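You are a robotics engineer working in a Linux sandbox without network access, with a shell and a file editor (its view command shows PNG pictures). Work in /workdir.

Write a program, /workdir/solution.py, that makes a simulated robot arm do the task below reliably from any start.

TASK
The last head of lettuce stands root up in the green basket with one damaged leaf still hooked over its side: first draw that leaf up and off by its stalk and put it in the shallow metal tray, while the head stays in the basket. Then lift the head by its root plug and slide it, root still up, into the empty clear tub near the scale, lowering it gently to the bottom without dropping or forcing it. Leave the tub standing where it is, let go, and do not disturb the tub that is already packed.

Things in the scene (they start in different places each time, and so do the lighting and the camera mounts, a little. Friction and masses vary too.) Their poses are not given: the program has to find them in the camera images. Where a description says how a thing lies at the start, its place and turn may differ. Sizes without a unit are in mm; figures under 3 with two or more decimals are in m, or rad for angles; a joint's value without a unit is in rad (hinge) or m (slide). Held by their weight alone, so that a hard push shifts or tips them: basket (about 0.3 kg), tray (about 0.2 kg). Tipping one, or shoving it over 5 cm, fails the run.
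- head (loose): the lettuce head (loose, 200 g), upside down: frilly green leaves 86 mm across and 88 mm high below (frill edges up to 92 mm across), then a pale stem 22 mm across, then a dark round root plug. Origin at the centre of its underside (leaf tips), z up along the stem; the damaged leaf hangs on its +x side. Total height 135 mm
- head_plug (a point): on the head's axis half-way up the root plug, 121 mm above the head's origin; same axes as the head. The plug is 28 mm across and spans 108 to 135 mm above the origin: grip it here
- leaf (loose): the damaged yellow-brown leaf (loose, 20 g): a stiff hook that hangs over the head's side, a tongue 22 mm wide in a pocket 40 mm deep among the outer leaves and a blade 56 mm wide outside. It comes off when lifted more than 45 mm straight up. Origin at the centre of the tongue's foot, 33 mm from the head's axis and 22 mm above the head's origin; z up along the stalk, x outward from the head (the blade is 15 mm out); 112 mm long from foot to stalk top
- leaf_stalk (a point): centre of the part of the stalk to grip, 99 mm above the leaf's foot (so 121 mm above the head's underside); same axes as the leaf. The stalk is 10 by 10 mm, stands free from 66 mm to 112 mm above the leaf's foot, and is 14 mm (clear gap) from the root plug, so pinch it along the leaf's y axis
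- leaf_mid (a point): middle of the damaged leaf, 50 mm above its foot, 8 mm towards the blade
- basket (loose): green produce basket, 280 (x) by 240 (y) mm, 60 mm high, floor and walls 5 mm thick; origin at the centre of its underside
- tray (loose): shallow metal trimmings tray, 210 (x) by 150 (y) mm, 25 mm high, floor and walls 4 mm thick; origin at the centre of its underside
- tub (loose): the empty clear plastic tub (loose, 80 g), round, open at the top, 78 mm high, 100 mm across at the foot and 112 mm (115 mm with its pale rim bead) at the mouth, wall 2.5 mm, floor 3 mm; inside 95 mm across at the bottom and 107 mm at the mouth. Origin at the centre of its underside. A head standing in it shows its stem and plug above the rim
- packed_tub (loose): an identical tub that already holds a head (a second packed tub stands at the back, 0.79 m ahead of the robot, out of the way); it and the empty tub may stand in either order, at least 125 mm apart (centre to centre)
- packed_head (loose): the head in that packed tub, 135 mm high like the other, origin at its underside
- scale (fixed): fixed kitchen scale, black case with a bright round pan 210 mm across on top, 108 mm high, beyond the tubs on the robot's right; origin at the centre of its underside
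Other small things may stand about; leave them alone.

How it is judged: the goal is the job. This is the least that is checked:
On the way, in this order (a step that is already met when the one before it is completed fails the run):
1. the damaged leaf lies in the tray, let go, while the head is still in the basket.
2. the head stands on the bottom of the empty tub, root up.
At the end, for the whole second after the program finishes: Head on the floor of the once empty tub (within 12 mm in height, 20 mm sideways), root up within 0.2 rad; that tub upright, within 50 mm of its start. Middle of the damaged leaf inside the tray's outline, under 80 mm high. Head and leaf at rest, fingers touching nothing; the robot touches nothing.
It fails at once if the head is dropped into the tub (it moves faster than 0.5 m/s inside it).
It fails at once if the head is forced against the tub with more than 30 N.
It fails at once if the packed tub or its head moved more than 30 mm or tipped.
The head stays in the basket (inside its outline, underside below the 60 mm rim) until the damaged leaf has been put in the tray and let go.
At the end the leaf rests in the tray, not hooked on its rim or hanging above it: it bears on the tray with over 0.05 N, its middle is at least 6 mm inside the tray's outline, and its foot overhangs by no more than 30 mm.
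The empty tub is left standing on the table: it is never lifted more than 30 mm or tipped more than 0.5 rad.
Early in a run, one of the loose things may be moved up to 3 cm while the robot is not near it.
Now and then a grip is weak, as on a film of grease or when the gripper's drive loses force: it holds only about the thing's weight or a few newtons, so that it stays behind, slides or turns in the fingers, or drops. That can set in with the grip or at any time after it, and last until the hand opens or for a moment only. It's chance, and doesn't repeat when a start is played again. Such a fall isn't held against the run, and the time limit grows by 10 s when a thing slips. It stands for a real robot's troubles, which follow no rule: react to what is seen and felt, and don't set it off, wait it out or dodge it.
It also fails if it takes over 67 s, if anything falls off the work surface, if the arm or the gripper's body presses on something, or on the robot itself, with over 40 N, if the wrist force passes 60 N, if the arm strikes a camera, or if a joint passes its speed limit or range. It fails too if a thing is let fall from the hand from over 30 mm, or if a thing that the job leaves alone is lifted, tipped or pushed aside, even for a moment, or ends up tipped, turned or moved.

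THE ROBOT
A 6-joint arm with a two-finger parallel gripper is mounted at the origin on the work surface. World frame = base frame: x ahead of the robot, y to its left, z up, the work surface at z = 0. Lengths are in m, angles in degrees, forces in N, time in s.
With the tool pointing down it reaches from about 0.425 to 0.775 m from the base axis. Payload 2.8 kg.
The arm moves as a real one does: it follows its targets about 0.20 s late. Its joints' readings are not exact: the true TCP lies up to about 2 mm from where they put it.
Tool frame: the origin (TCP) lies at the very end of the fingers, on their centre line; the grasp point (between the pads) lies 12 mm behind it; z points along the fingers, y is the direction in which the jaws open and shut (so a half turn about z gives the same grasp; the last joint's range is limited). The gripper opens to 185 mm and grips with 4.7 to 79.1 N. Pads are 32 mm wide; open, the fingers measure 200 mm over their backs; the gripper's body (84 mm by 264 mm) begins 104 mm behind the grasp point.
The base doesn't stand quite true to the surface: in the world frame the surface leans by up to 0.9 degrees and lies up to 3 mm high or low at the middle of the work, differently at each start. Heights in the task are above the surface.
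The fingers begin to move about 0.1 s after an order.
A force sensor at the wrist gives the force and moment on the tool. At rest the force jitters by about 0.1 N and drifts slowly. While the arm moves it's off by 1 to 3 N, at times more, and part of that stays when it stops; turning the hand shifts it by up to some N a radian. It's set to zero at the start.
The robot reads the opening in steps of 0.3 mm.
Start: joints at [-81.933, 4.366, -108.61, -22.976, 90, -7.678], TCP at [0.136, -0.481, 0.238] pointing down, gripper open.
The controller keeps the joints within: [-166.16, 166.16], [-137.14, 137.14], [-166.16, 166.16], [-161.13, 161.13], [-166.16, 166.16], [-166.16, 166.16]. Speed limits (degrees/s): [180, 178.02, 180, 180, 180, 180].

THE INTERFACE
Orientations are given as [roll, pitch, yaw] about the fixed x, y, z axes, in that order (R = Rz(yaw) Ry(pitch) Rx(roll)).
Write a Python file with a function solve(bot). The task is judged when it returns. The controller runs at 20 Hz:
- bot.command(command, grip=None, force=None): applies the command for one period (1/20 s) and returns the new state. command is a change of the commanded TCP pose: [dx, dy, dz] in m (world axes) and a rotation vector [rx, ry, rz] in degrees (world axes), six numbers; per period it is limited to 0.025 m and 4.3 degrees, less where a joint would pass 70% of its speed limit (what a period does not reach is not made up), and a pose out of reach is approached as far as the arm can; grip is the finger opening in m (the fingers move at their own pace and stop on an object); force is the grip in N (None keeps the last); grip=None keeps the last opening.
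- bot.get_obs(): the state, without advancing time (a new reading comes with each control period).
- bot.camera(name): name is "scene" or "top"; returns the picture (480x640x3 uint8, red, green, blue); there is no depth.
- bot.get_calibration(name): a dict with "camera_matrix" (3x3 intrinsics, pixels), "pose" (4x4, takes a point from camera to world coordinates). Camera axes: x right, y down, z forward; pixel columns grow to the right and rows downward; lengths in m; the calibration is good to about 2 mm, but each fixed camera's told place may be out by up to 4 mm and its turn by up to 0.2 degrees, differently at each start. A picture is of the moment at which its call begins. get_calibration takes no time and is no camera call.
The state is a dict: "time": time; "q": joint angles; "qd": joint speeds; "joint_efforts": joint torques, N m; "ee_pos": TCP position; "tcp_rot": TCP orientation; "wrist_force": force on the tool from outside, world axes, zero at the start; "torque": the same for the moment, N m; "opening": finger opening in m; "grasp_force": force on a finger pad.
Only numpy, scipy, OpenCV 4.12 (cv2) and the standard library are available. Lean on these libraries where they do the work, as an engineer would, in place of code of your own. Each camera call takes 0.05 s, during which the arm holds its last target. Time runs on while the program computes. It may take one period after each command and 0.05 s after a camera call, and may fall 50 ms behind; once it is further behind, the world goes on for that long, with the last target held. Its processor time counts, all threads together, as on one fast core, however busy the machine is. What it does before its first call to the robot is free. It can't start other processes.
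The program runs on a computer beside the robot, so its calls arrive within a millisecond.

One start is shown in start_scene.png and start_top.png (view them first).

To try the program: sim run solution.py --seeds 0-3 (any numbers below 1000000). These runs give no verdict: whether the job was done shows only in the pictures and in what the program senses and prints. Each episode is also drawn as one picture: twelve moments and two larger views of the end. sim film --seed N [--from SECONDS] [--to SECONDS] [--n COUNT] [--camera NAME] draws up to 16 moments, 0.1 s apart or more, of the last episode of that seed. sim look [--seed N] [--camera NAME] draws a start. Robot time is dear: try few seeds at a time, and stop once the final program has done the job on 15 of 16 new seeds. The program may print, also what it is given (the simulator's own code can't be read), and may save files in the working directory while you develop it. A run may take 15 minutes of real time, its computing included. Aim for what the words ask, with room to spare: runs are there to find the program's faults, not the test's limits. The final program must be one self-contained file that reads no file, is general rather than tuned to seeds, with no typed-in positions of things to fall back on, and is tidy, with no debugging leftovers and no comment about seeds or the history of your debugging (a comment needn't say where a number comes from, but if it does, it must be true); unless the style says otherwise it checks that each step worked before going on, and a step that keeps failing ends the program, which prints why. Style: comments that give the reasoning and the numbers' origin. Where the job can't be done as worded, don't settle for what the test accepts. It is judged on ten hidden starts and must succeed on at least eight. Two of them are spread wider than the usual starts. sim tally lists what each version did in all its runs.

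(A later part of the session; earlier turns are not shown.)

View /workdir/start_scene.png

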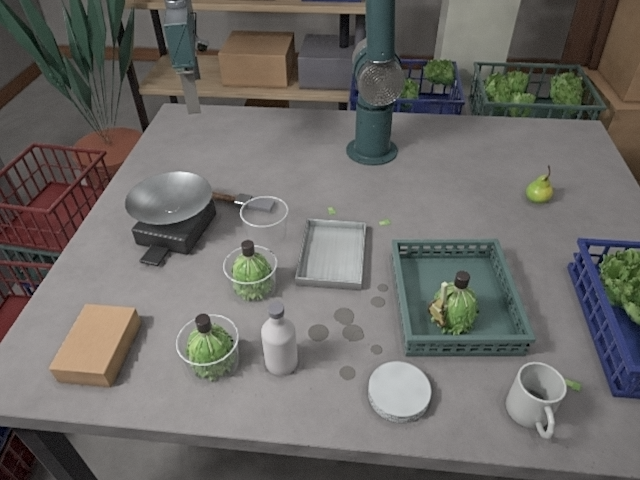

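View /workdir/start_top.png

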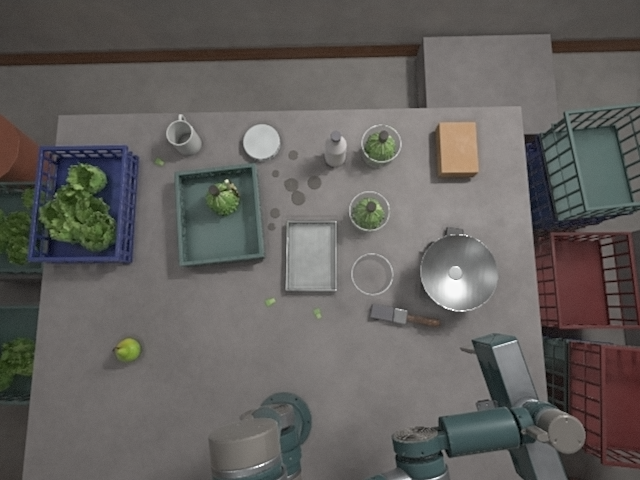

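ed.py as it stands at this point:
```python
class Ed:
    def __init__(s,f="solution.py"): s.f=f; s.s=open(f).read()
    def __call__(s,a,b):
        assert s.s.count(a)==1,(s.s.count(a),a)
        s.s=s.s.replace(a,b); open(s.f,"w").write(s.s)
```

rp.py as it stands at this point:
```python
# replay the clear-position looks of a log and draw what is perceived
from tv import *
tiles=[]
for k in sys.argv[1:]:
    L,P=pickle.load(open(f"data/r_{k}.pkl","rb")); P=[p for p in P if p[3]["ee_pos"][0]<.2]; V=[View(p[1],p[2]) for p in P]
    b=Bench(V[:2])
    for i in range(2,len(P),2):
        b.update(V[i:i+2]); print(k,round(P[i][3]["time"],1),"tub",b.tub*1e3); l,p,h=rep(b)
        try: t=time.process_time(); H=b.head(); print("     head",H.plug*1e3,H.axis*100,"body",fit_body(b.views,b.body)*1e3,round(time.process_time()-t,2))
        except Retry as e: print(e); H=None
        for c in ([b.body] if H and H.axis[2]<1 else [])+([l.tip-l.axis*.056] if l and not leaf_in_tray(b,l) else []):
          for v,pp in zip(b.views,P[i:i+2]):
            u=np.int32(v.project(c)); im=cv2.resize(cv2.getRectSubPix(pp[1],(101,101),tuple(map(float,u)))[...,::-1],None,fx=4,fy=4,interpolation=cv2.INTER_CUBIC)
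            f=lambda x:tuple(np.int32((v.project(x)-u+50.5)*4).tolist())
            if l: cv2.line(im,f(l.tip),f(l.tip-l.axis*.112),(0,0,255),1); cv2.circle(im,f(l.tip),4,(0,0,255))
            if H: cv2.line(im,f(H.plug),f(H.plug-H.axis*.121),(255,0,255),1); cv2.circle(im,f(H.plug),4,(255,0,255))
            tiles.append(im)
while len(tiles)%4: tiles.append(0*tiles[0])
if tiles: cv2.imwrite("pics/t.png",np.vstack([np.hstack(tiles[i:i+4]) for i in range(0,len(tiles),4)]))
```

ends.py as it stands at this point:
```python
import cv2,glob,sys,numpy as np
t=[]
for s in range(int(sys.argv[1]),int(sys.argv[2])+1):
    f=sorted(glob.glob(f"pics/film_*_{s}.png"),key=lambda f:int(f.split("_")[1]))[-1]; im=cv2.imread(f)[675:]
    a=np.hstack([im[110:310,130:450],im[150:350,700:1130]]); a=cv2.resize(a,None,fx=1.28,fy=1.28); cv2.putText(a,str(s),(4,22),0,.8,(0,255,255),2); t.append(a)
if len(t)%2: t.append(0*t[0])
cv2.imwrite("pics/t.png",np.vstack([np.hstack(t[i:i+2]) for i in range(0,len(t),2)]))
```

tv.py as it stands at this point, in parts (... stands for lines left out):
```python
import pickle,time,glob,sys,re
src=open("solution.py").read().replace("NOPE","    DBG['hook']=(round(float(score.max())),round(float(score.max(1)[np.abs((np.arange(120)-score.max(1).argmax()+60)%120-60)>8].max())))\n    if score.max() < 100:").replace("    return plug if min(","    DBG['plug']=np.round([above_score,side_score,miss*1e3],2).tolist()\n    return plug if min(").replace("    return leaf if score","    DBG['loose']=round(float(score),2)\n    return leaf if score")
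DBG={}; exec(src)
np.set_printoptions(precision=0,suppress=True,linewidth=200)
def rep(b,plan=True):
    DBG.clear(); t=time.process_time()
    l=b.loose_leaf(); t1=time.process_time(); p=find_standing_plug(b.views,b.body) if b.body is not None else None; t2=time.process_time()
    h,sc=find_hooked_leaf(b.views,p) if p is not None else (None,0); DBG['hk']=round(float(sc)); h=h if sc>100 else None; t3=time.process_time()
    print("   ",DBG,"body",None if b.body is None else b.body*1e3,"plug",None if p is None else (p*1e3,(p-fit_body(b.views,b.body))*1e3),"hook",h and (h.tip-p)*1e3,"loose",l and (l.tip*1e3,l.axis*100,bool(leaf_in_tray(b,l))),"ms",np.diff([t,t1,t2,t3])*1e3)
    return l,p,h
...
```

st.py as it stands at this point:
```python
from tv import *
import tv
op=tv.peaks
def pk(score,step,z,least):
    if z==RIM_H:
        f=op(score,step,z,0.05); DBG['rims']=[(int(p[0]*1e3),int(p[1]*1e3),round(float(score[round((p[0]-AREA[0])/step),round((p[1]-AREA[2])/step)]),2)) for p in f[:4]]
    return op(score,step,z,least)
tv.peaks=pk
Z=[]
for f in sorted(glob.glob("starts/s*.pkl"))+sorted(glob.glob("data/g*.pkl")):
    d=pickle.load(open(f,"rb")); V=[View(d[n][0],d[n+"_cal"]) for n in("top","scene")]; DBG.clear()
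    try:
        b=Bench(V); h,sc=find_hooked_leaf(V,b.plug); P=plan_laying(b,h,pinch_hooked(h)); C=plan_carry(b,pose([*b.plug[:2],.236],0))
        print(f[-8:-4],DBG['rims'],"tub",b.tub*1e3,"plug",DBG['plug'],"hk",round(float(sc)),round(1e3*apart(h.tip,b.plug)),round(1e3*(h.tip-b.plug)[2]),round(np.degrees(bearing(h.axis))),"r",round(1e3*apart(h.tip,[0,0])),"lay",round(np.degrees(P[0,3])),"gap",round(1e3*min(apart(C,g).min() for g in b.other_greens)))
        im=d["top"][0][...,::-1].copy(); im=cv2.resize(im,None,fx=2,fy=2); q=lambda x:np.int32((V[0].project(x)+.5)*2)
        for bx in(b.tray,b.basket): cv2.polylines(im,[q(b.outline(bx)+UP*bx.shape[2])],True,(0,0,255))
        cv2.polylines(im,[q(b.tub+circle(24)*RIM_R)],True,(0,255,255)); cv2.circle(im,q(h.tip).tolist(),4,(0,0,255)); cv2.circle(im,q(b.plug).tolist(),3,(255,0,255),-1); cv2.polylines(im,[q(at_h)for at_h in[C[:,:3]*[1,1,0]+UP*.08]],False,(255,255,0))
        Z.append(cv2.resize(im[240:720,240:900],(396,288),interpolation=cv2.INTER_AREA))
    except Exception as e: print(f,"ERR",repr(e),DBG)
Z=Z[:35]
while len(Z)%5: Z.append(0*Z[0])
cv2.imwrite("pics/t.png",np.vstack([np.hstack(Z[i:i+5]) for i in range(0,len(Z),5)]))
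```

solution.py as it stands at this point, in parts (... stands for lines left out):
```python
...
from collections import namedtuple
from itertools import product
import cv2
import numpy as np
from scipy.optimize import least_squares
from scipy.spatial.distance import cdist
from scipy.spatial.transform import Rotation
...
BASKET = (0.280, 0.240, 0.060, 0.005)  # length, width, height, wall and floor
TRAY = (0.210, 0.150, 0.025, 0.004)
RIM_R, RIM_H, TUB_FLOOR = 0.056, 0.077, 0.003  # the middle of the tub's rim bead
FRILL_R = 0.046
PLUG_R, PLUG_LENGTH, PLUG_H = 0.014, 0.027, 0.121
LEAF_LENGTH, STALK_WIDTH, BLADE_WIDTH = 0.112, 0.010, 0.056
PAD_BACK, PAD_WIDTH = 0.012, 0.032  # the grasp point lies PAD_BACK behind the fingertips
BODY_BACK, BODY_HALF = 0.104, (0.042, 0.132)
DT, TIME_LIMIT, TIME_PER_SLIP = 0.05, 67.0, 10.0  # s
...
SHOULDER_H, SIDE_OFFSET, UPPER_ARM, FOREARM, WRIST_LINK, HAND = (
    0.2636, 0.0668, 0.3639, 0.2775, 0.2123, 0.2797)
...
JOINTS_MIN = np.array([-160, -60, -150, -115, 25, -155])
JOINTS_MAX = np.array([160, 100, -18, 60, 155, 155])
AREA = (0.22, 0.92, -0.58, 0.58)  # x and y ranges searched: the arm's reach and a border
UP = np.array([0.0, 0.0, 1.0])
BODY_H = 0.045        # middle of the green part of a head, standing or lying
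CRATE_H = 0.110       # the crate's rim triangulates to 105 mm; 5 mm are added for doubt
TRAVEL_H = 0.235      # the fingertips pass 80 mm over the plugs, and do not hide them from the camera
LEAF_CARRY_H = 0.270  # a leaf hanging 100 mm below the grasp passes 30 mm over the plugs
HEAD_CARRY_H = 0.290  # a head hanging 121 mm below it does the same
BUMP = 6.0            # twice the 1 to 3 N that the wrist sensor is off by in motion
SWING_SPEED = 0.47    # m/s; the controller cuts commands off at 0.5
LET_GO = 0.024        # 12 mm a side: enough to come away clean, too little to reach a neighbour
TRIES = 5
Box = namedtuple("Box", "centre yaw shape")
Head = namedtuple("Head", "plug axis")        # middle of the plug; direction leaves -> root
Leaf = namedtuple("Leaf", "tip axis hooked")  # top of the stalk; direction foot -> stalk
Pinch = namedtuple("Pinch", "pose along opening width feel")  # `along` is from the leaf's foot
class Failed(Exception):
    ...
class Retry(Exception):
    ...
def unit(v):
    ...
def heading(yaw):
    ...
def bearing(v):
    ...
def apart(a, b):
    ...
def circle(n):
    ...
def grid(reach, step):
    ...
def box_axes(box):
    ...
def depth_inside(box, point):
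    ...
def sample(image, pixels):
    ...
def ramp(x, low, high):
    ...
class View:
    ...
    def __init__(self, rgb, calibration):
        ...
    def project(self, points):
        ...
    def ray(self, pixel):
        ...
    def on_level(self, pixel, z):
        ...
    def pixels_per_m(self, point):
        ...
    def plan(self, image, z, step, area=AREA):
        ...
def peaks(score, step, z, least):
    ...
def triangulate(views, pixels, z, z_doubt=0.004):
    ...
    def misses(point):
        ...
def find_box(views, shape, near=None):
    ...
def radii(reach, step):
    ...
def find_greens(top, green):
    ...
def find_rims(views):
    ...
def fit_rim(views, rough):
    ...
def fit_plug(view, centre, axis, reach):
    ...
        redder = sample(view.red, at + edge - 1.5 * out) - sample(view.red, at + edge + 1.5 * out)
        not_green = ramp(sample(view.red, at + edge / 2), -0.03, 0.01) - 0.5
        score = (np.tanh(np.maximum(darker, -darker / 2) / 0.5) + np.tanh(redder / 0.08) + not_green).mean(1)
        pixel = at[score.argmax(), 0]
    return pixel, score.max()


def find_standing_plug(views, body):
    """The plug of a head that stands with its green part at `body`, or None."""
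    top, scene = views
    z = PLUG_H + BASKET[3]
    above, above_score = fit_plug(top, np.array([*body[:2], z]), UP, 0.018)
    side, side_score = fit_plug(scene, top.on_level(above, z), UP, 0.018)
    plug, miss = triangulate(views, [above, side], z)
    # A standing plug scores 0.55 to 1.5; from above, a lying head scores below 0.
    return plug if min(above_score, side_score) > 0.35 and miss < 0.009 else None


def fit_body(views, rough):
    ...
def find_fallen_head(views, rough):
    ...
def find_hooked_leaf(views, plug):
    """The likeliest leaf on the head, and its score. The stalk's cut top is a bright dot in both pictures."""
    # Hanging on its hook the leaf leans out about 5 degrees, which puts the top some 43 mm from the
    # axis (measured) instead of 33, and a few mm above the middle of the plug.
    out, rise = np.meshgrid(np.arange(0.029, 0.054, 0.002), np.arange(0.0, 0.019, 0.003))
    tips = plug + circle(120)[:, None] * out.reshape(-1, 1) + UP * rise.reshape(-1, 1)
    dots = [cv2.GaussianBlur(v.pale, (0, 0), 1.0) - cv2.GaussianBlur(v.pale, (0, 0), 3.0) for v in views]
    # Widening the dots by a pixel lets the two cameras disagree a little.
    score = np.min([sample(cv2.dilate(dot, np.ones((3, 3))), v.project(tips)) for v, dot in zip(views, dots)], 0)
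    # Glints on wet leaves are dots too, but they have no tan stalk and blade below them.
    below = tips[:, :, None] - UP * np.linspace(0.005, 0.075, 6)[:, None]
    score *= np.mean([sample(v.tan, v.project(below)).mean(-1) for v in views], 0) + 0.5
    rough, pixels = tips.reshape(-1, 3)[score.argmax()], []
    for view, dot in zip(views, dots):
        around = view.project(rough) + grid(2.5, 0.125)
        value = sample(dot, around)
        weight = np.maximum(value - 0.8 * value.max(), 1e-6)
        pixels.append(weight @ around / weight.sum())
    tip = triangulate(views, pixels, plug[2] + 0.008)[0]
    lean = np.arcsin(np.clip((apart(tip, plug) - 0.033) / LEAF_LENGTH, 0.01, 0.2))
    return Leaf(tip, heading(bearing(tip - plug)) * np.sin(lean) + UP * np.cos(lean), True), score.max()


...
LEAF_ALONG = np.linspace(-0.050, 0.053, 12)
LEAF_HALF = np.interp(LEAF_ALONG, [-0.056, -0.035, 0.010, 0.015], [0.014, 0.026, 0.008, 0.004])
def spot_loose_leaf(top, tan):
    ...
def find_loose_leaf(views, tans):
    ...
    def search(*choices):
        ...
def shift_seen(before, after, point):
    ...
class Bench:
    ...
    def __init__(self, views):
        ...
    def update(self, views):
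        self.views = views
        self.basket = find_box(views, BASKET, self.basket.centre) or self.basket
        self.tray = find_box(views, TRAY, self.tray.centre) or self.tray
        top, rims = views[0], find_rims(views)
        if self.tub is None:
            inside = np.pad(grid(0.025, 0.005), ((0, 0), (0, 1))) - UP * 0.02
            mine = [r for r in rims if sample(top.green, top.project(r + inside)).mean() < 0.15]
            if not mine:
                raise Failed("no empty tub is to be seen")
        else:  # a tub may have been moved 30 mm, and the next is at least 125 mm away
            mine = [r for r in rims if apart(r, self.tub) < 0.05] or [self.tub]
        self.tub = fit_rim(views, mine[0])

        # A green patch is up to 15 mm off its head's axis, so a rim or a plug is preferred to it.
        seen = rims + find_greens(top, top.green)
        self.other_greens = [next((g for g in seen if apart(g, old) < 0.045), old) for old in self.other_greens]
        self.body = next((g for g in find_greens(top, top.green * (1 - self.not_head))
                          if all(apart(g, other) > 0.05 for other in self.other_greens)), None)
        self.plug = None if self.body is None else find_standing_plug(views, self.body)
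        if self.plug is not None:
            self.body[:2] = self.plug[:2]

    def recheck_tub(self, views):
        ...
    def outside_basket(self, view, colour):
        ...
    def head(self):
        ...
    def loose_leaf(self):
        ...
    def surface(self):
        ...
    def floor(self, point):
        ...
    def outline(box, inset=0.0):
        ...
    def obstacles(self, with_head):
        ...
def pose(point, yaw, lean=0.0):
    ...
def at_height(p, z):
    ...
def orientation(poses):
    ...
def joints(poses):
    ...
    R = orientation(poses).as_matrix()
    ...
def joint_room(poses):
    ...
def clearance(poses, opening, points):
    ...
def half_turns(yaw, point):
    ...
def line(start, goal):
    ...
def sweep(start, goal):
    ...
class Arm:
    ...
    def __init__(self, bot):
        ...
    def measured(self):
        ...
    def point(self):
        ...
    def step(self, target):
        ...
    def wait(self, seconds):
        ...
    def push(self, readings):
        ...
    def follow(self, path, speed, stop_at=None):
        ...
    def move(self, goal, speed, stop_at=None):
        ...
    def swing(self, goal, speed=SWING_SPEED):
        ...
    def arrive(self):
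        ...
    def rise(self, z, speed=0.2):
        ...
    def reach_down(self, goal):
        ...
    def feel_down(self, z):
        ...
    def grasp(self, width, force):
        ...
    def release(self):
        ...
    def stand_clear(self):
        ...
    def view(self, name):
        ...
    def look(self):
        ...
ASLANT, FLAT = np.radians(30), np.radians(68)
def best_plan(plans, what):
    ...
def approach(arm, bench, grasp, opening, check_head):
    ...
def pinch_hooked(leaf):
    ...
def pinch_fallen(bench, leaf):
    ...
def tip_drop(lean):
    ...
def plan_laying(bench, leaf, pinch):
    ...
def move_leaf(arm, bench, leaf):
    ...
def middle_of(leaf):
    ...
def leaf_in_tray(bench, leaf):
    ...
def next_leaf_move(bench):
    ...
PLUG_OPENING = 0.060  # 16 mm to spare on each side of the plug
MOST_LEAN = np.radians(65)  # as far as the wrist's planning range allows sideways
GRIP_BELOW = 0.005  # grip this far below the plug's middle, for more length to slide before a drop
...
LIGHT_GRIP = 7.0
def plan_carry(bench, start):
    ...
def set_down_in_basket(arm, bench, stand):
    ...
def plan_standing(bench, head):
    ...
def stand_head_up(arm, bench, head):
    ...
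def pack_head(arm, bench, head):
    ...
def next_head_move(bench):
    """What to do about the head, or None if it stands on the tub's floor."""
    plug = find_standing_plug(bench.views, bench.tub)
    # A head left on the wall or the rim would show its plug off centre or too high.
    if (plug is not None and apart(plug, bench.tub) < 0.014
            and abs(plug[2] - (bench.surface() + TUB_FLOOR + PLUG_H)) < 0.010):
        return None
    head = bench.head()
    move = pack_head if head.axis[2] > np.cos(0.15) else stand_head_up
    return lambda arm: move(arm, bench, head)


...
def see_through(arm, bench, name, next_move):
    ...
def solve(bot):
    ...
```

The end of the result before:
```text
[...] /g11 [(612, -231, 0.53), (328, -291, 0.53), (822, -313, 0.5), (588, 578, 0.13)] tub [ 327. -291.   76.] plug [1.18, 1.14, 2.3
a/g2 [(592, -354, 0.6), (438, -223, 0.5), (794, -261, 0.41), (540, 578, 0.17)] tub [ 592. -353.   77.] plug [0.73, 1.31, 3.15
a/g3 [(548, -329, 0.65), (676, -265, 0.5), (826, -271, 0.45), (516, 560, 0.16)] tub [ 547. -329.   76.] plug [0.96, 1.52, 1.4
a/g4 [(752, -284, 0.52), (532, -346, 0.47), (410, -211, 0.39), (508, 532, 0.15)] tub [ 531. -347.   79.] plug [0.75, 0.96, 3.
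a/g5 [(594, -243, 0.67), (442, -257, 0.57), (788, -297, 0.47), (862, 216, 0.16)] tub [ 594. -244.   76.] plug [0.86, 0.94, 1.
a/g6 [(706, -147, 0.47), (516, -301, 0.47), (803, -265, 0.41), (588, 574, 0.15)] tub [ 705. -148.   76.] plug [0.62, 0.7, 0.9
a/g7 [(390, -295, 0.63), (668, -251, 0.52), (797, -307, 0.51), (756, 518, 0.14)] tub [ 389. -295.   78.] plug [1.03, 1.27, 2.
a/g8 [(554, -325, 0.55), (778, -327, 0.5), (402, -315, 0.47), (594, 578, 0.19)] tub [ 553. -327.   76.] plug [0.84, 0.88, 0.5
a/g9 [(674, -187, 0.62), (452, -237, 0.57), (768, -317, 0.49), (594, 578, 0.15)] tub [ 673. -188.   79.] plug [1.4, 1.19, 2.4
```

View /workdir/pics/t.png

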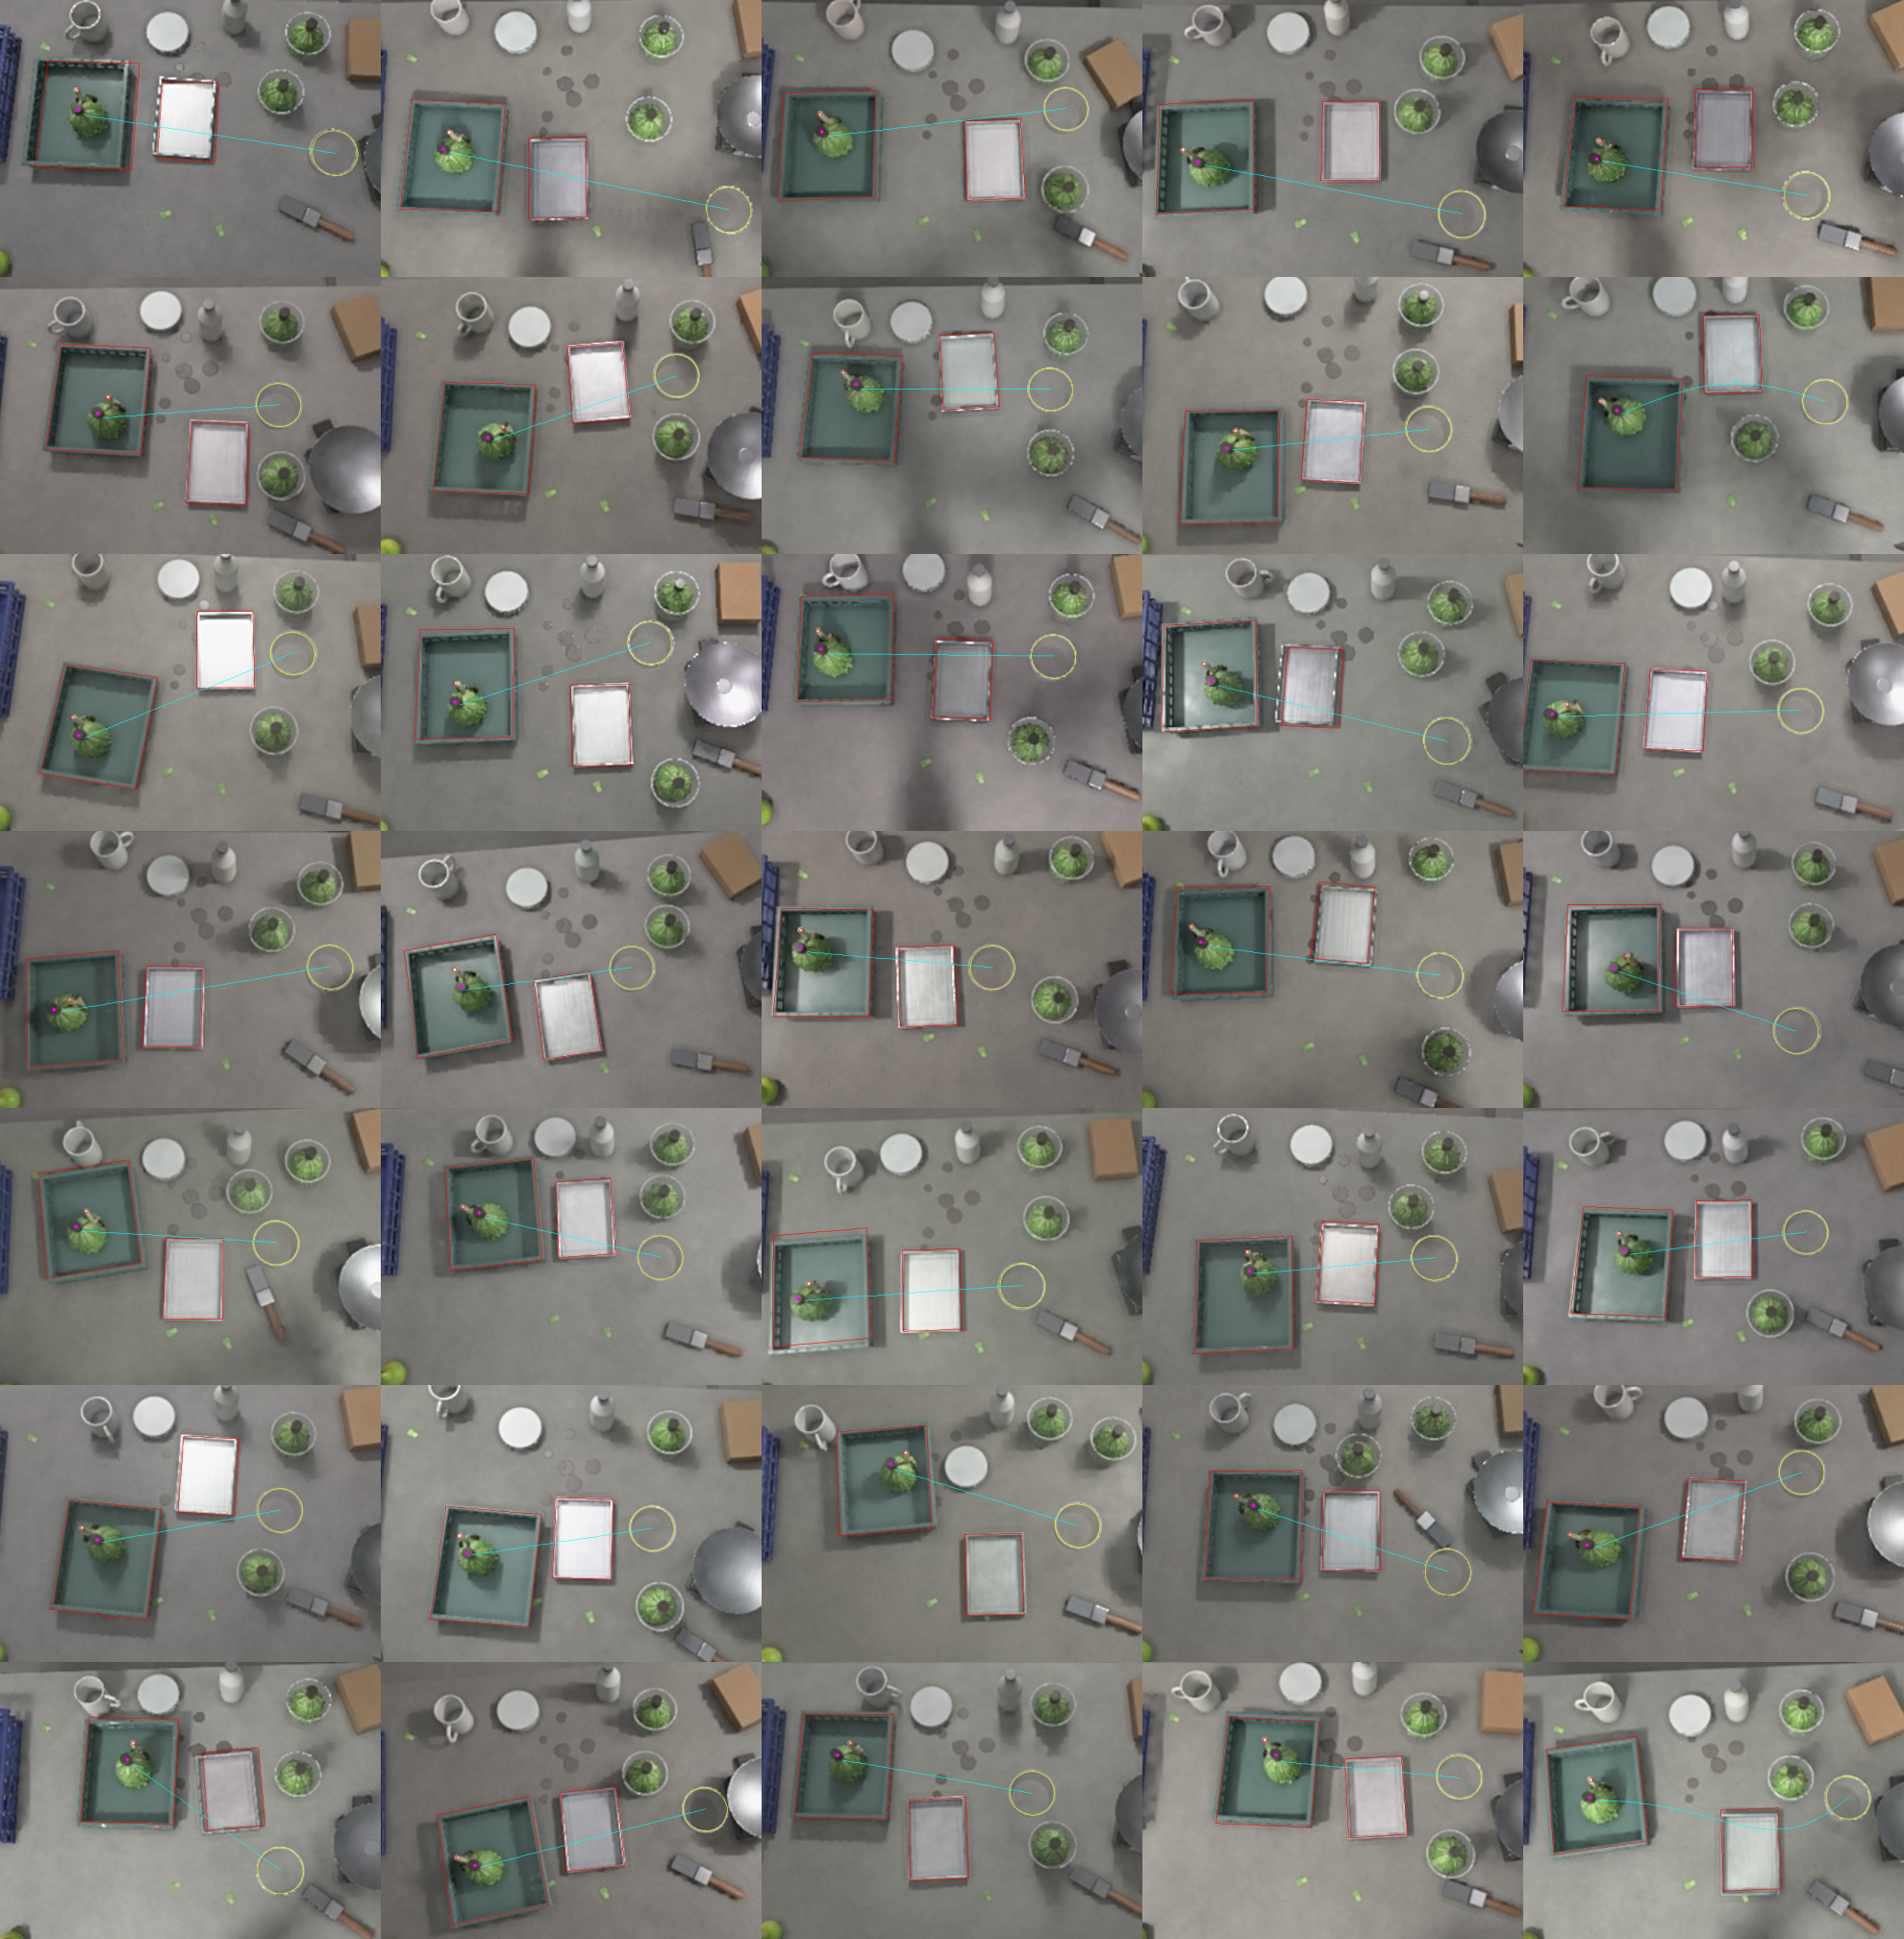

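```bash
cd /workdir; python3 - <<'E'
from ed import Ed
R=Ed()
R("def find_standing_plug(views, body):","def find_standing_plug(views, body, surface):")
R('''    above, above_score = fit_plug(top, np.array([*body[:2], z]), UP, 0.018)
    side, side_score = fit_plug(scene, top.on_level(above, z), UP, 0.018)
''','''    above, above_score = fit_plug(top, np.array([*body[:2], z + surface]), UP, 0.022)
    side, side_score = fit_plug(scene, top.on_level(above, z + surface), UP, 0.018)
''')
R("and miss < 0.009","and miss < 0.011")
R("find_standing_plug(views, self.body)","find_standing_plug(views, self.body, self.surface())")
R("find_standing_plug(bench.views, bench.tub)","find_standing_plug(bench.views, bench.tub, bench.surface())")
R("TUB_FLOOR + PLUG_H)) < 0.010","TUB_FLOOR + PLUG_H)) < 0.012")
R('''    # Widening the dots by a pixel lets the two cameras disagree a little.
    score = np.min([sample(cv2.dilate(dot, np.ones((3, 3))), v.project(tips)) for v, dot in zip(views, dots)], 0)
''','''    # Each camera's own error shows at the plug and is taken out; widening the dots covers the rest.
    errors = [fit_plug(v, plug, UP, 0.011)[0] - v.project(plug) for v in views]
    score = np.min([sample(cv2.dilate(dot, np.ones((3, 3))), v.project(tips) + error)
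                    for v, dot, error in zip(views, dots, errors)], 0)
''')
R("np.mean([sample(v.tan, v.project(below)).mean(-1) for v in views], 0) + 0.5","0.5 + np.mean([sample(v.tan, v.project(below) + error).mean(-1) for v, error in zip(views, errors)], 0)")
R('''    for view, dot in zip(views, dots):
        around = view.project(rough) + grid''','''    for view, dot, error in zip(views, dots, errors):
        around = view.project(rough) + error + grid''')
t=Ed("tv.py"); t("p=find_standing_plug(b.views,b.body)","p=find_standing_plug(b.views,b.body,b.surface())")
t('DBG={}; exec(src)','''src=src.replace("    return box\\n","    DBG.setdefault('box',[]).append(round(best,2))\\n    return box\\n")
DBG={}; exec(src)''')
t=Ed("st.py"); t("""DBG['rims'],"tub",""","""DBG['box'][:2],"tub",""")
E
python3 st.py; python3 rp.py 5360 f852 6775 5994 1b3b 356c 0978 8e38 35c1 9bd6 94a6 88c5 4919| grep loose | grep -o "'plug.*}"; awk 'length>120' solution.py
```

```text
s105 [0.47, 0.54] tub [ 506. -368.   84.] plug [0.77, 1.28, 6.25] hk 136 45 12 4 r 676 lay 0 gap 135
s200 [0.5, 0.5] tub [ 343. -429.   76.] plug [1.04, 1.21, 0.89] hk 258 42 8 -21 r 594 lay 0 gap 187
s201 [0.6, 0.62] tub [ 624. -322.   77.] plug [1.22, 1.33, 2.02] hk 178 42 8 6 r 652 lay 3 gap 137
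s202 [0.61, 0.54] tub [ 360. -359.   76.] plug [1.09, 1.16, 2.32] hk 238 44 8 50 r 593 lay 0 gap 236
s203 [0.45, 0.45] tub [ 393. -255.   78.] plug [0.89, 1.22, 4.37] hk 182 43 7 -12 r 579 lay 0 gap 224
s204 [0.55, 0.53] tub [ 585. -268.   79.] plug [0.71, 1.45, 1.54] hk 180 44 11 -35 r 610 lay -3 gap 175
s205 [0.49, 0.58] tub [ 627. -288.   80.] plug [1.02, 1.4, 2.16] hk 166 46 11 -59 r 515 lay 3 gap 145
s206 [0.56, 0.46] tub [ 615. -268.   78.] plug [0.98, 0.85, 2.41] hk 133 41 8 48 r 693 lay 3 gap 158
s207 [0.51, 0.49] tub [ 482. -283.   81.] plug [0.82, 1.48, 1.61] hk 189 46 10 -28 r 507 lay -3 gap 152
s208 [0.49, 0.47] tub [ 553. -325.   77.] plug [1.09, 1.08, 2.49] hk 207 42 9 62 r 566 lay 3 gap 133
s209 [0.49, 0.52] tub [ 646. -266.   79.] plug [0.78, 1.57, 4.17] hk 161 43 11 22 r 515 lay 20 gap 160
s210 [0.44, 0.46] tub [ 660. -243.   77.] plug [0.87, 1.51, 3.27] hk 194 44 9 -4 r 597 lay 0 gap 152
s211 [0.56, 0.46] tub [ 605. -278.   76.] plug [1.14, 0.95, 1.44] hk 207 42 8 10 r 705 lay 0 gap 171
s212 [0.5, 0.41] tub [ 413. -291.   80.] plug [1.01, 1.09, 2.24] hk 124 44 10 23 r 665 lay -3 gap 198
s213 [0.41, 0.42] tub [ 498. -261.   75.] plug [0.8, 1.51, 4.0] hk 150 44 8 -58 r 571 lay 0 gap 129
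s214 [0.51, 0.61] tub [ 543. -360.   75.] plug [0.67, 1.35, 1.47] hk 148 46 9 -61 r 519 lay 0 gap 122
s215 [0.46, 0.49] tub [ 549. -187.   76.] plug [0.69, 1.32, 1.97] hk 167 44 7 16 r 622 lay 3 gap 145
s216 [0.53, 0.48] tub [ 514. -120.   80.] plug [0.74, 1.09, 4.04] hk 261 42 9 -5 r 683 lay 3 gap 179
s217 [0.49, 0.39] tub [ 508. -288.   78.] plug [1.18, 1.27, 2.16] hk 210 43 7 32 r 698 lay -6 gap 187
s218 [0.48, 0.51] tub [ 361. -246.   80.] plug [0.78, 1.21, 3.73] hk 146 44 10 -50 r 566 lay 0 gap 268
s219 [0.57, 0.55] tub [ 541. -233.   76.] plug [0.96, 1.0, 0.67] hk 138 44 8 -40 r 668 lay -3 gap 132
s220 [0.49, 0.5] tub [ 489. -233.   76.] plug [0.94, 1.34, 2.58] hk 172 40 9 71 r 663 lay 3 gap 159
s221 [0.35, 0.43] tub [ 445. -210.   74.] plug [0.83, 1.14, 4.34] hk 183 43 7 -39 r 550 lay 0 gap 190
s222 [0.45, 0.44] tub [ 520. -270.   77.] plug [0.84, 1.43, 2.13] hk 180 44 9 10 r 532 lay 0 gap 139
s223 [0.47, 0.59] tub [ 563. -262.   77.] plug [0.76, 1.3, 2.17] hk 158 44 8 18 r 588 lay 0 gap 191
s224 [0.49, 0.52] tub [ 567. -268.   78.] plug [0.87, 1.46, 3.18] hk 180 44 10 52 r 552 lay -3 gap 143
s225 [0.42, 0.57] tub [ 530. -245.   77.] plug [0.92, 1.38, 2.21] hk 195 45 7 29 r 536 lay 0 gap 192
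s226 [0.49, 0.58] tub [ 525. -337.   80.] plug [0.78, 1.38, 2.13] hk 176 46 9 -58 r 712 lay 0 gap 249
s227 [0.51, 0.46] tub [ 393. -322.   77.] plug [0.74, 1.43, 2.04] hk 166 44 10 61 r 606 lay 0 gap 215
s228 [0.56, 0.51] tub [ 643. -237.   79.] plug [0.96, 1.27, 3.25] hk 164 44 10 59 r 571 lay -3 gap 141
s229 [0.52, 0.5] tub [ 368. -222.   76.] plug [1.1, 1.03, 1.44] hk 190 43 7 -23 r 696 lay 3 gap 229
s230 [0.52, 0.54] tub [ 488. -370.   77.] plug [1.26, 1.32, 2.09] hk 163 43 8 61 r 482 lay 0 gap 129
s231 [0.55, 0.52] tub [ 563. -210.   81.] plug [0.81, 1.42, 1.83] hk 157 44 11 -51 r 714 lay 3 gap 137
a/g0 [0.54, 0.53] tub [ 595. -354.   82.] plug [1.06, 0.89, 5.59] hk 163 43 12 37 r 685 lay 3 gap 156
a/g1 [0.53, 0.58] tub [ 536. -366.   75.] plug [1.1, 1.09, 4.06] hk 183 42 7 -6 r 653 lay 0 gap 127
/g10 [0.56, 0.59] tub [ 600. -260.   76.] plug [0.91, 0.83, 2.6] hk 176 43 9 44 r 659 lay 3 gap 149
/g11 [0.44, 0.46] tub [ 327. -291.   76.] plug [1.19, 1.14, 2.44] hk 238 44 7 -61 r 639 lay -3 gap 238
a/g2 [0.55, 0.47] tub [ 592. -353.   77.] plug [0.74, 1.3, 3.14] hk 207 44 10 -67 r 505 lay 0 gap 128
a/g3 [0.47, 0.57] tub [ 547. -329.   76.] plug [0.96, 1.52, 1.34] hk 173 43 8 -44 r 463 lay 3 gap 142
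a/g4 [0.58, 0.54] tub [ 531. -347.   79.] plug [0.74, 0.96, 3.41] hk 202 45 10 -51 r 638 lay 3 gap 126
a/g5 [0.57, 0.52] tub [ 594. -244.   76.] plug [0.86, 0.95, 1.49] hk 216 44 10 -66 r 636 lay 3 gap 153
a/g6 [0.54, 0.51] tub [ 705. -148.   76.] plug [0.62, 0.71, 0.88] hk 177 43 8 -25 r 622 lay 3 gap 154
a/g7 [0.54, 0.5] tub [ 389. -295.   78.] plug [1.02, 1.26, 2.36] hk 188 43 11 39 r 614 lay 0 gap 252
a/g8 [0.51, 0.54] tub [ 553. -327.   76.] plug [0.84, 0.88, 0.32] hk 240 42 7 -15 r 592 lay 3 gap 150
a/g9 [0.57, 0.43] tub [ 673. -188.   79.] plug [1.4, 1.18, 2.39] hk 255 41 9 64 r 687 lay 3 gap 161
'plug': [0.67, 1.31, 3.28], 'hk': 35}
'plug': [0.68, 1.31, 3.55], 'hk': 36}
'plug': [0.67, 1.32, 3.59], 'hk': 33}
'plug': [0.69, 1.28, 3.56], 'hk': 35}
'plug': [0.64, 1.18, 3.42], 'hk': 33}
'plug': [0.9, 1.29, 3.33], 'hk': 37}
'plug': [1.17, 1.14, 3.28], 'hk': 95}
'plug': [0.69, 1.32, 3.25], 'hk': 34}
'plug': [0.85, 1.12, 2.41], 'hk': 34}
'plug': [0.83, 1.08, 2.51], 'hk': 17}
'plug': [0.97, 1.38, 1.73], 'hk': 47}
'plug': [1.01, 1.12, 1.73], 'hk': 95}
'plug': [1.01, 1.11, 1.83], 'hk': 96}
'plug': [1.01, 1.09, 1.75], 'hk': 94}
'plug': [1.01, 1.1, 1.75], 'hk': 93}
'plug': [0.99, 1.08, 1.83], 'hk': 92}
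'plug': [0.64, 0.92, 3.42], 'hk': 24}
'plug': [0.56, 1.25, 0.68], 'hk': 48}
'plug': [0.62, 0.67, 1.08], 'hk': 20}
'plug': [-0.24, -0.3, 8.21], 'hk': 0}
'plug': [0.67, 0.72, 1.3], 'hk': 37}
'plug': [0.66, 1.02, 0.82], 'hk': 49}
'plug': [0.99, 0.9, 0.29], 'hk': 32}
'plug': [0.76, 1.07, 2.66], 'hk': 17}
'plug': [0.78, 1.02, 1.63], 'hk': 63}
'plug': [1.14, 0.93, 2.34], 'hk': 37}
'plug': [-0.11, 0.54, 3.02], 'hk': 0}
'plug': [1.2, 0.95, 2.49], 'hk': 38}
'plug': [-0.27, 0.43, 12.55], 'hk': 0}
'plug': [1.14, 0.93, 2.34], 'hk': 37}
'plug': [0.12, 0.47, 5.12], 'hk': 0}
'plug': [1.14, 1.02, 3.0], 'hk': 39}
'plug': [0.99, 1.4, 3.14], 'hk': 52}
'plug': [1.03, 1.13, 1.89], 'hk': 91}
'plug': [1.02, 1.19, 1.82], 'hk': 93}
'plug': [1.13, 1.12, 1.92], 'hk': 53}
'plug': [1.26, 1.28, 1.6], 'hk': 39}
'plug': [0.94, 0.85, 5.2], 'hk': 31}
'plug': [0.99, 0.77, 5.11], 'hk': 31}
'plug': [0.94, 1.06, 2.81], 'hk': 40}
```

```bash
cd /workdir; python3 - <<'E'
from ed import Ed
R=Ed()
R("scores 160 to 260, glints","scores 120 to 260, glints")
R("(130 if elsewhere else 70)","(112 if elsewhere else 70)")
R("a lying head scores below 0.","a fallen head scores under 0.15.")
R("best, box = 0.25, None  # real rims score about 0.5","best, box = 0.2, None  # real rims score 0.35 to 0.6")
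R("# Rims score 0.3 to 0.7,","# Rims score 0.27 to 0.7,")
E
sim run solution.py --seeds 105 | grep -v drawn; sim run solution.py --seeds 300-305 | grep -v drawn
```

```text
seed 105: ran (35.18 s, 1.18 s of it while the program computed)
  peaks (forces smoothed over 0.04 s; joint_speed as a share of its limit): {'wrist_N': 7.04, 'joint_speed': 0.29}
  printed:
    leaf into tray: done at 15.8 s
    head into tub: done at 33.5 s
    leaf still in tray: done at 33.5 s
1 run
seed 300: ran (35.18 s, 1.23 s of it while the program computed)
  peaks (forces smoothed over 0.04 s; joint_speed as a share of its limit): {'wrist_N': 7.36, 'joint_speed': 0.32}
  printed:
    leaf into tray: done at 15.9 s
    head into tub: done at 33.5 s
    leaf still in tray: done at 33.5 s
seed 301: ran (34.99 s, 1.24 s of it while the program computed)
  peaks (forces smoothed over 0.04 s; joint_speed as a share of its limit): {'wrist_N': 14.1, 'joint_speed': 0.5}
  printed:
    leaf into tray: done at 15.8 s
    head into tub: done at 33.3 s
    leaf still in tray: done at 33.3 s
seed 302: ran (35.81 s, 1.26 s of it while the program computed)
  peaks (forces smoothed over 0.04 s; joint_speed as a share of its limit): {'wrist_N': 10.11, 'joint_speed': 0.32}
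  printed:
    leaf into tray: done at 16.1 s
    head into tub: done at 34.1 s
    leaf still in tray: done at 34.1 s
seed 303: ran (34.29 s, 1.24 s of it while the program computed)
  peaks (forces smoothed over 0.04 s; joint_speed as a share of its limit): {'wrist_N': 11.77, 'joint_speed': 0.31}
  printed:
    leaf into tray: done at 15.6 s
    head into tub: done at 32.6 s
    leaf still in tray: done at 32.6 s
seed 304: ran (37.72 s, 1.12 s of it while the program computed)
  peaks (forces smoothed over 0.04 s; joint_speed as a share of its limit): {'wrist_N': 7.86, 'joint_speed': 0.31}
  printed:
    leaf into tray: done at 17.5 s
    head into tub: done at 36.1 s
    leaf still in tray: done at 36.1 s
seed 305: ran (34.64 s, 1.14 s of it while the program computed)
  peaks (forces smoothed over 0.04 s; joint_speed as a share of its limit): {'wrist_N': 7.21, 'joint_speed': 0.35}
  printed:
    leaf into tray: done at 15.8 s
    head into tub: done at 33.0 s
    leaf still in tray: done at 33.0 s
6 run
```

```bash
cd /workdir; sim run solution.py --seeds 306-310 | grep -v drawn; sim run solution.py --seeds 311-315 | grep -v drawn; sim tally | tail -1; python3 ends.py 300 315
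```

View /workdir/pics/t.png

```text
seed 306: ran (34.57 s, 1.22 s of it while the program computed)
  peaks (forces smoothed over 0.04 s; joint_speed as a share of its limit): {'wrist_N': 7.21, 'joint_speed': 0.49}
  printed:
    leaf into tray: done at 15.8 s
    head into tub: done at 32.9 s
    leaf still in tray: done at 32.9 s
seed 307: ran (35.32 s, 1.22 s of it while the program computed)
  peaks (forces smoothed over 0.04 s; joint_speed as a share of its limit): {'wrist_N': 6.99, 'joint_speed': 0.33}
  printed:
    leaf into tray: done at 15.9 s
    head into tub: done at 33.6 s
    leaf still in tray: done at 33.6 s
seed 308: ran (33.93 s, 1.18 s of it while the program computed)
  peaks (forces smoothed over 0.04 s; joint_speed as a share of its limit): {'wrist_N': 8.29, 'joint_speed': 0.32}
  printed:
    leaf into tray: done at 15.8 s
    head into tub: done at 32.2 s
    leaf still in tray: done at 32.2 s
seed 309: ran (33.82 s, 1.18 s of it while the program computed)
  peaks (forces smoothed over 0.04 s; joint_speed as a share of its limit): {'wrist_N': 6.16, 'joint_speed': 0.48}
  printed:
    leaf into tray: done at 15.5 s
    head into tub: done at 32.1 s
    leaf still in tray: done at 32.1 s
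seed 310: ran (35.16 s, 1.21 s of it while the program computed)
  peaks (forces smoothed over 0.04 s; joint_speed as a share of its limit): {'wrist_N': 10.89, 'joint_speed': 0.35}
  printed:
    leaf into tray: done at 16.1 s
    head into tub: done at 33.5 s
    leaf still in tray: done at 33.5 s
5 run
seed 311: ran (36.08 s, 1.18 s of it while the program computed)
  peaks (forces smoothed over 0.04 s; joint_speed as a share of its limit): {'wrist_N': 8.57, 'joint_speed': 0.48}
  printed:
    the pads press with 1 N, not 15; gripping again
    leaf into tray: done at 17.0 s
    head into tub: done at 34.4 s
    leaf still in tray: done at 34.4 s
seed 312: ran (35.83 s, 1.23 s of it while the program computed)
  peaks (forces smoothed over 0.04 s; joint_speed as a share of its limit): {'wrist_N': 10.36, 'joint_speed': 0.3}
  printed:
    leaf into tray: done at 16.2 s
    head into tub: done at 34.1 s
    leaf still in tray: done at 34.1 s
seed 313: ran (35.09 s, 1.19 s of it while the program computed)
  peaks (forces smoothed over 0.04 s; joint_speed as a share of its limit): {'wrist_N': 12.75, 'joint_speed': 0.29}
  printed:
    leaf into tray: done at 16.1 s
    head into tub: done at 33.4 s
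    leaf still in tray: done at 33.4 s
seed 314: ran (33.57 s, 1.17 s of it while the program computed)
  peaks (forces smoothed over 0.04 s; joint_speed as a share of its limit): {'wrist_N': 7.09, 'joint_speed': 0.36}
  printed:
    leaf into tray: done at 15.3 s
    head into tub: done at 31.9 s
    leaf still in tray: done at 31.9 s
seed 315: ran (35.64 s, 1.19 s of it while the program computed)
  peaks (forces smoothed over 0.04 s; joint_speed as a share of its limit): {'wrist_N': 8.54, 'joint_speed': 0.52}
  printed:
    leaf into tray: done at 16.5 s
    head into tub: done at 34.0 s
    leaf still in tray: done at 34.0 s
5 run
version 25, solution.py as it stands: 17 runs, on seeds 105,300-315; peak wrist force 14 N, highest fall 2 mm, largest shift of a thing to be left alone 1 mm
```

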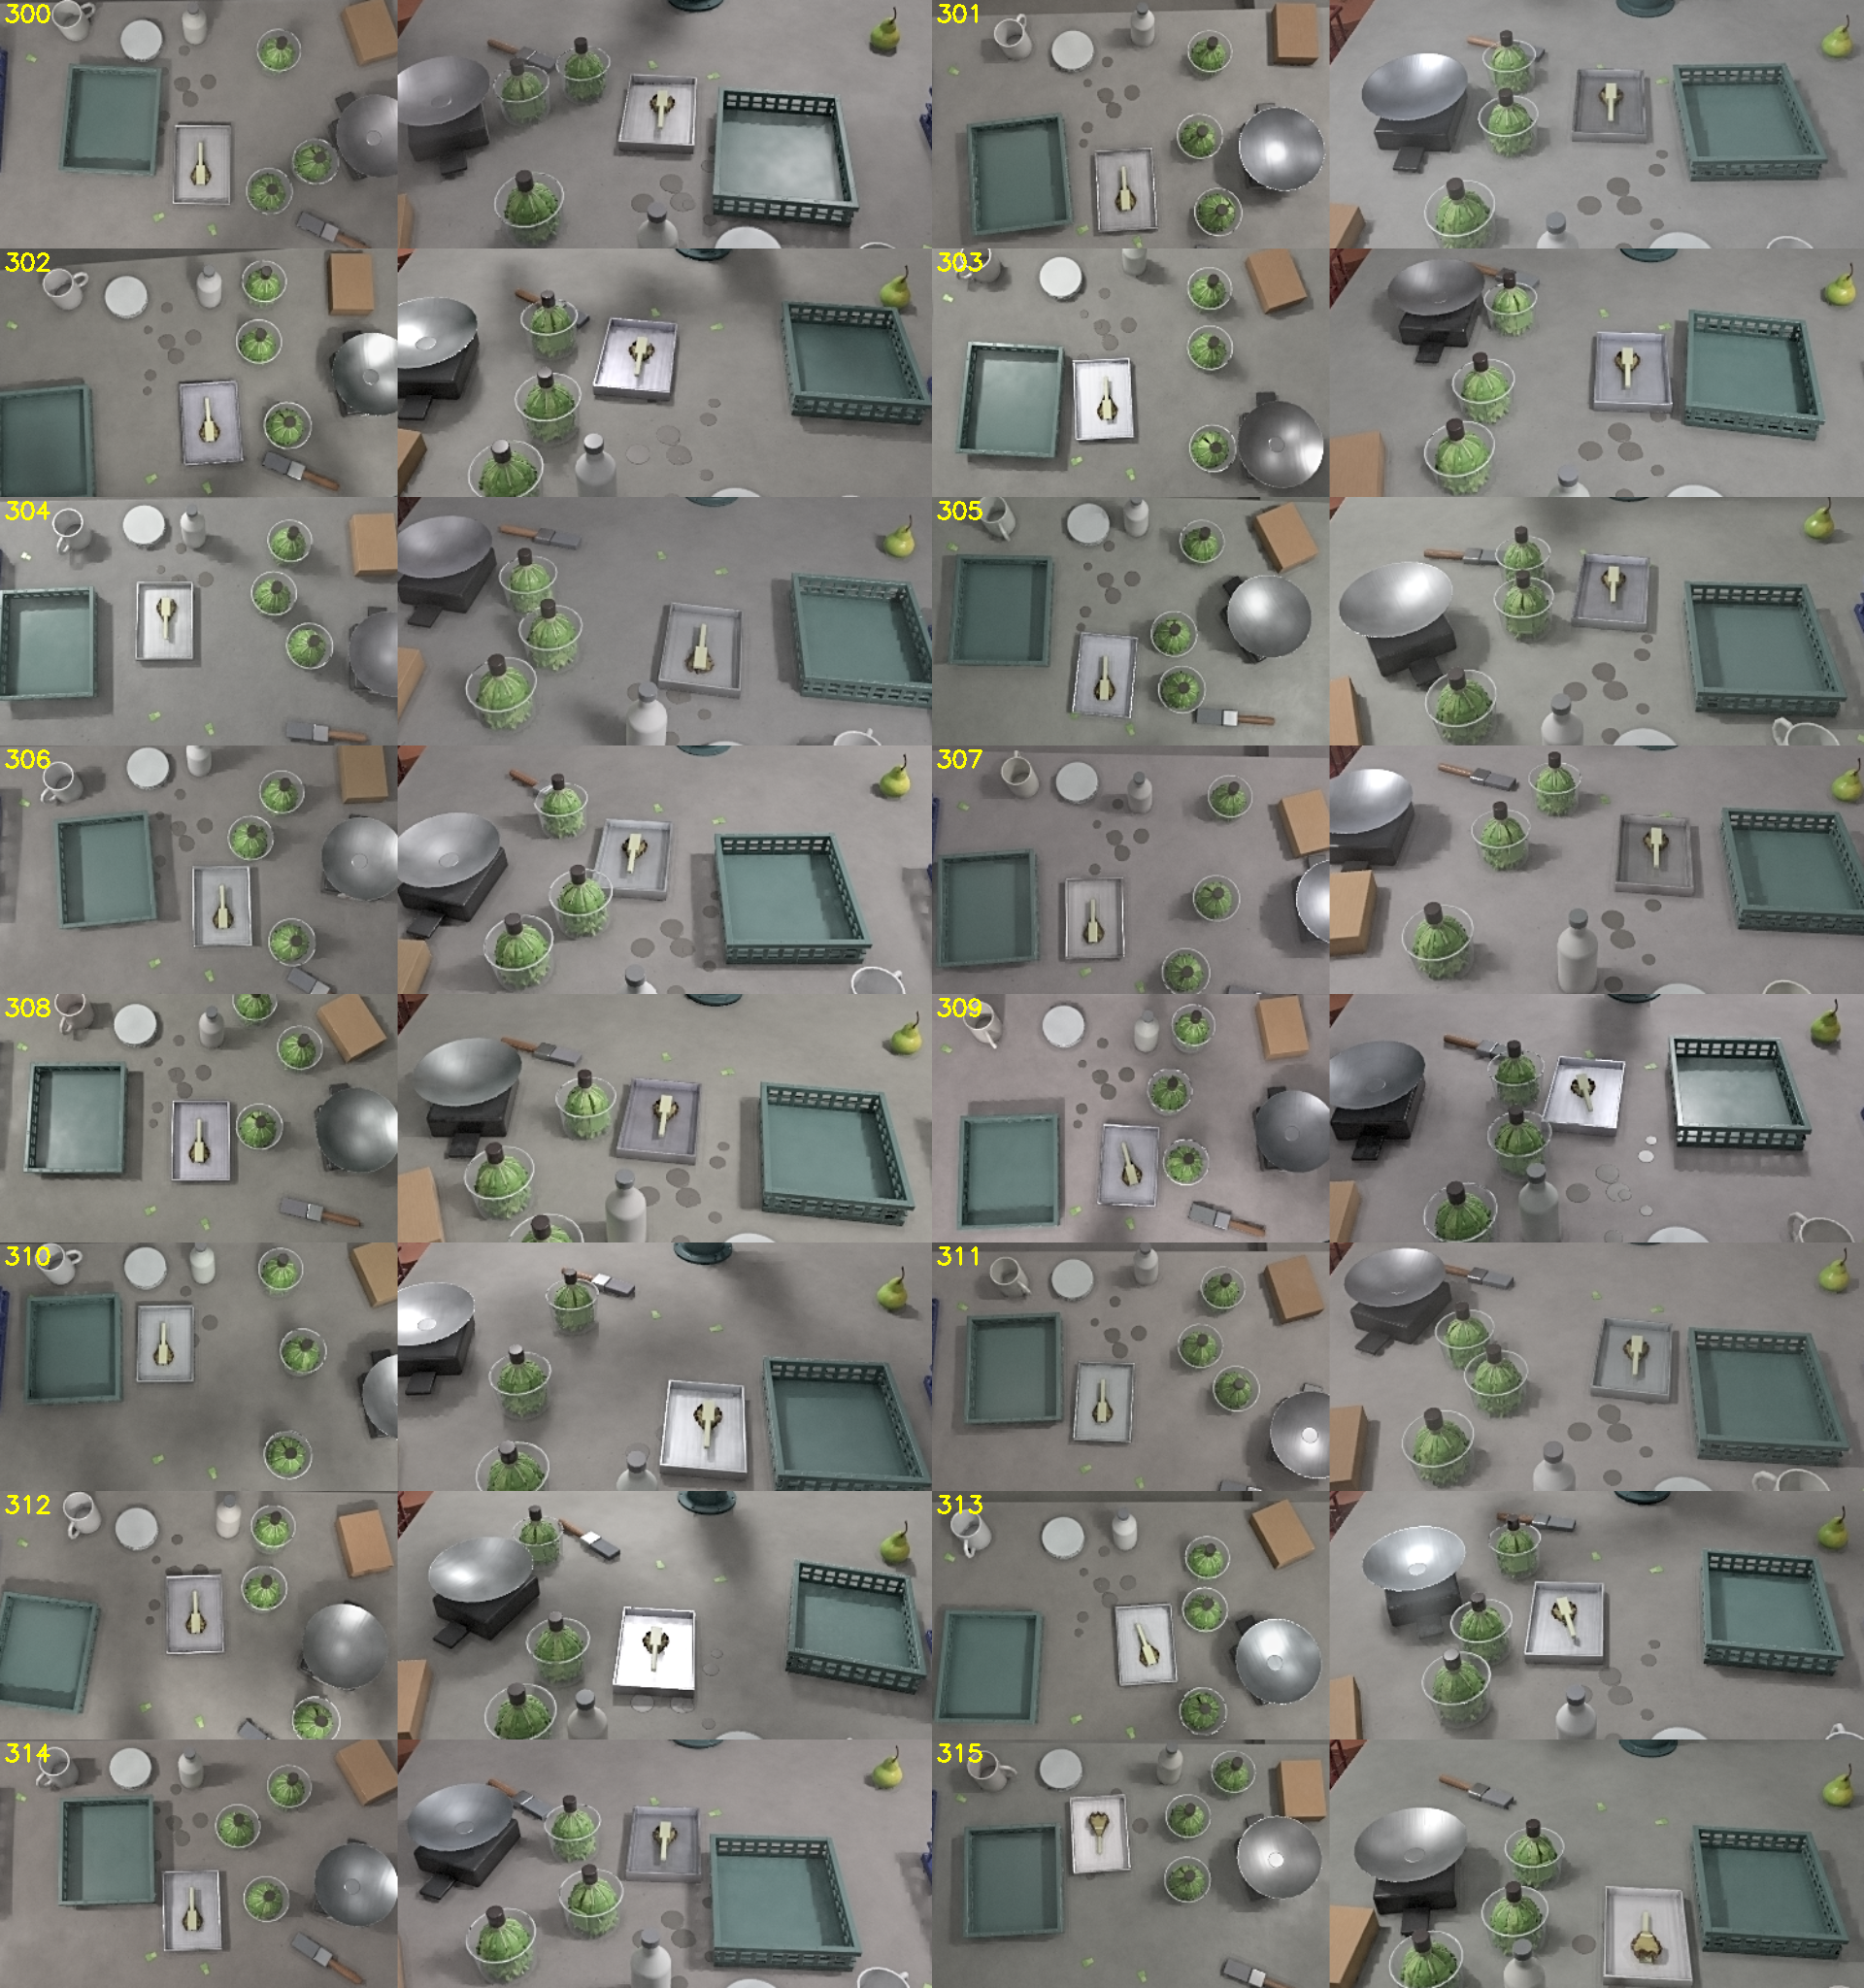

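```bash
cd /workdir; python3 - <<'E'
from tv import *
for k in("356c","0978","8e38","3ef7","4919"):
    L,P=pickle.load(open(f"data/r_{k}.pkl","rb")); b=Bench([View(p[1],p[2]) for p in P[:2]]); n,im,cal,o=P[2]
    print(n,[round(1e3*shift_seen(b.views[1],View(np.roll(im,s,(0,1)),cal),b.body),1) for s in((0,0),(0,3),(3,0),(-7,11))])
E
grep -n -i "seed\|debug\|open(" solution.py; sim tally | tail -1
```

```text
scene [np.float64(0.0), np.float64(7.0), np.float64(7.0), np.float64(30.4)]
scene [np.float64(0.0), np.float64(6.7), np.float64(6.7), np.float64(29.2)]
scene [np.float64(0.0), np.float64(7.1), np.float64(7.1), np.float64(31.0)]
scene [np.float64(0.0), np.float64(7.8), np.float64(7.8), np.float64(34.1)]
scene [np.float64(0.0), np.float64(6.5), np.float64(6.5), np.float64(28.1)]
version 25, solution.py as it stands: 17 runs, on seeds 105,300-315; peak wrist force 14 N, highest fall 2 mm, largest shift of a thing to be left alone 1 mm
```

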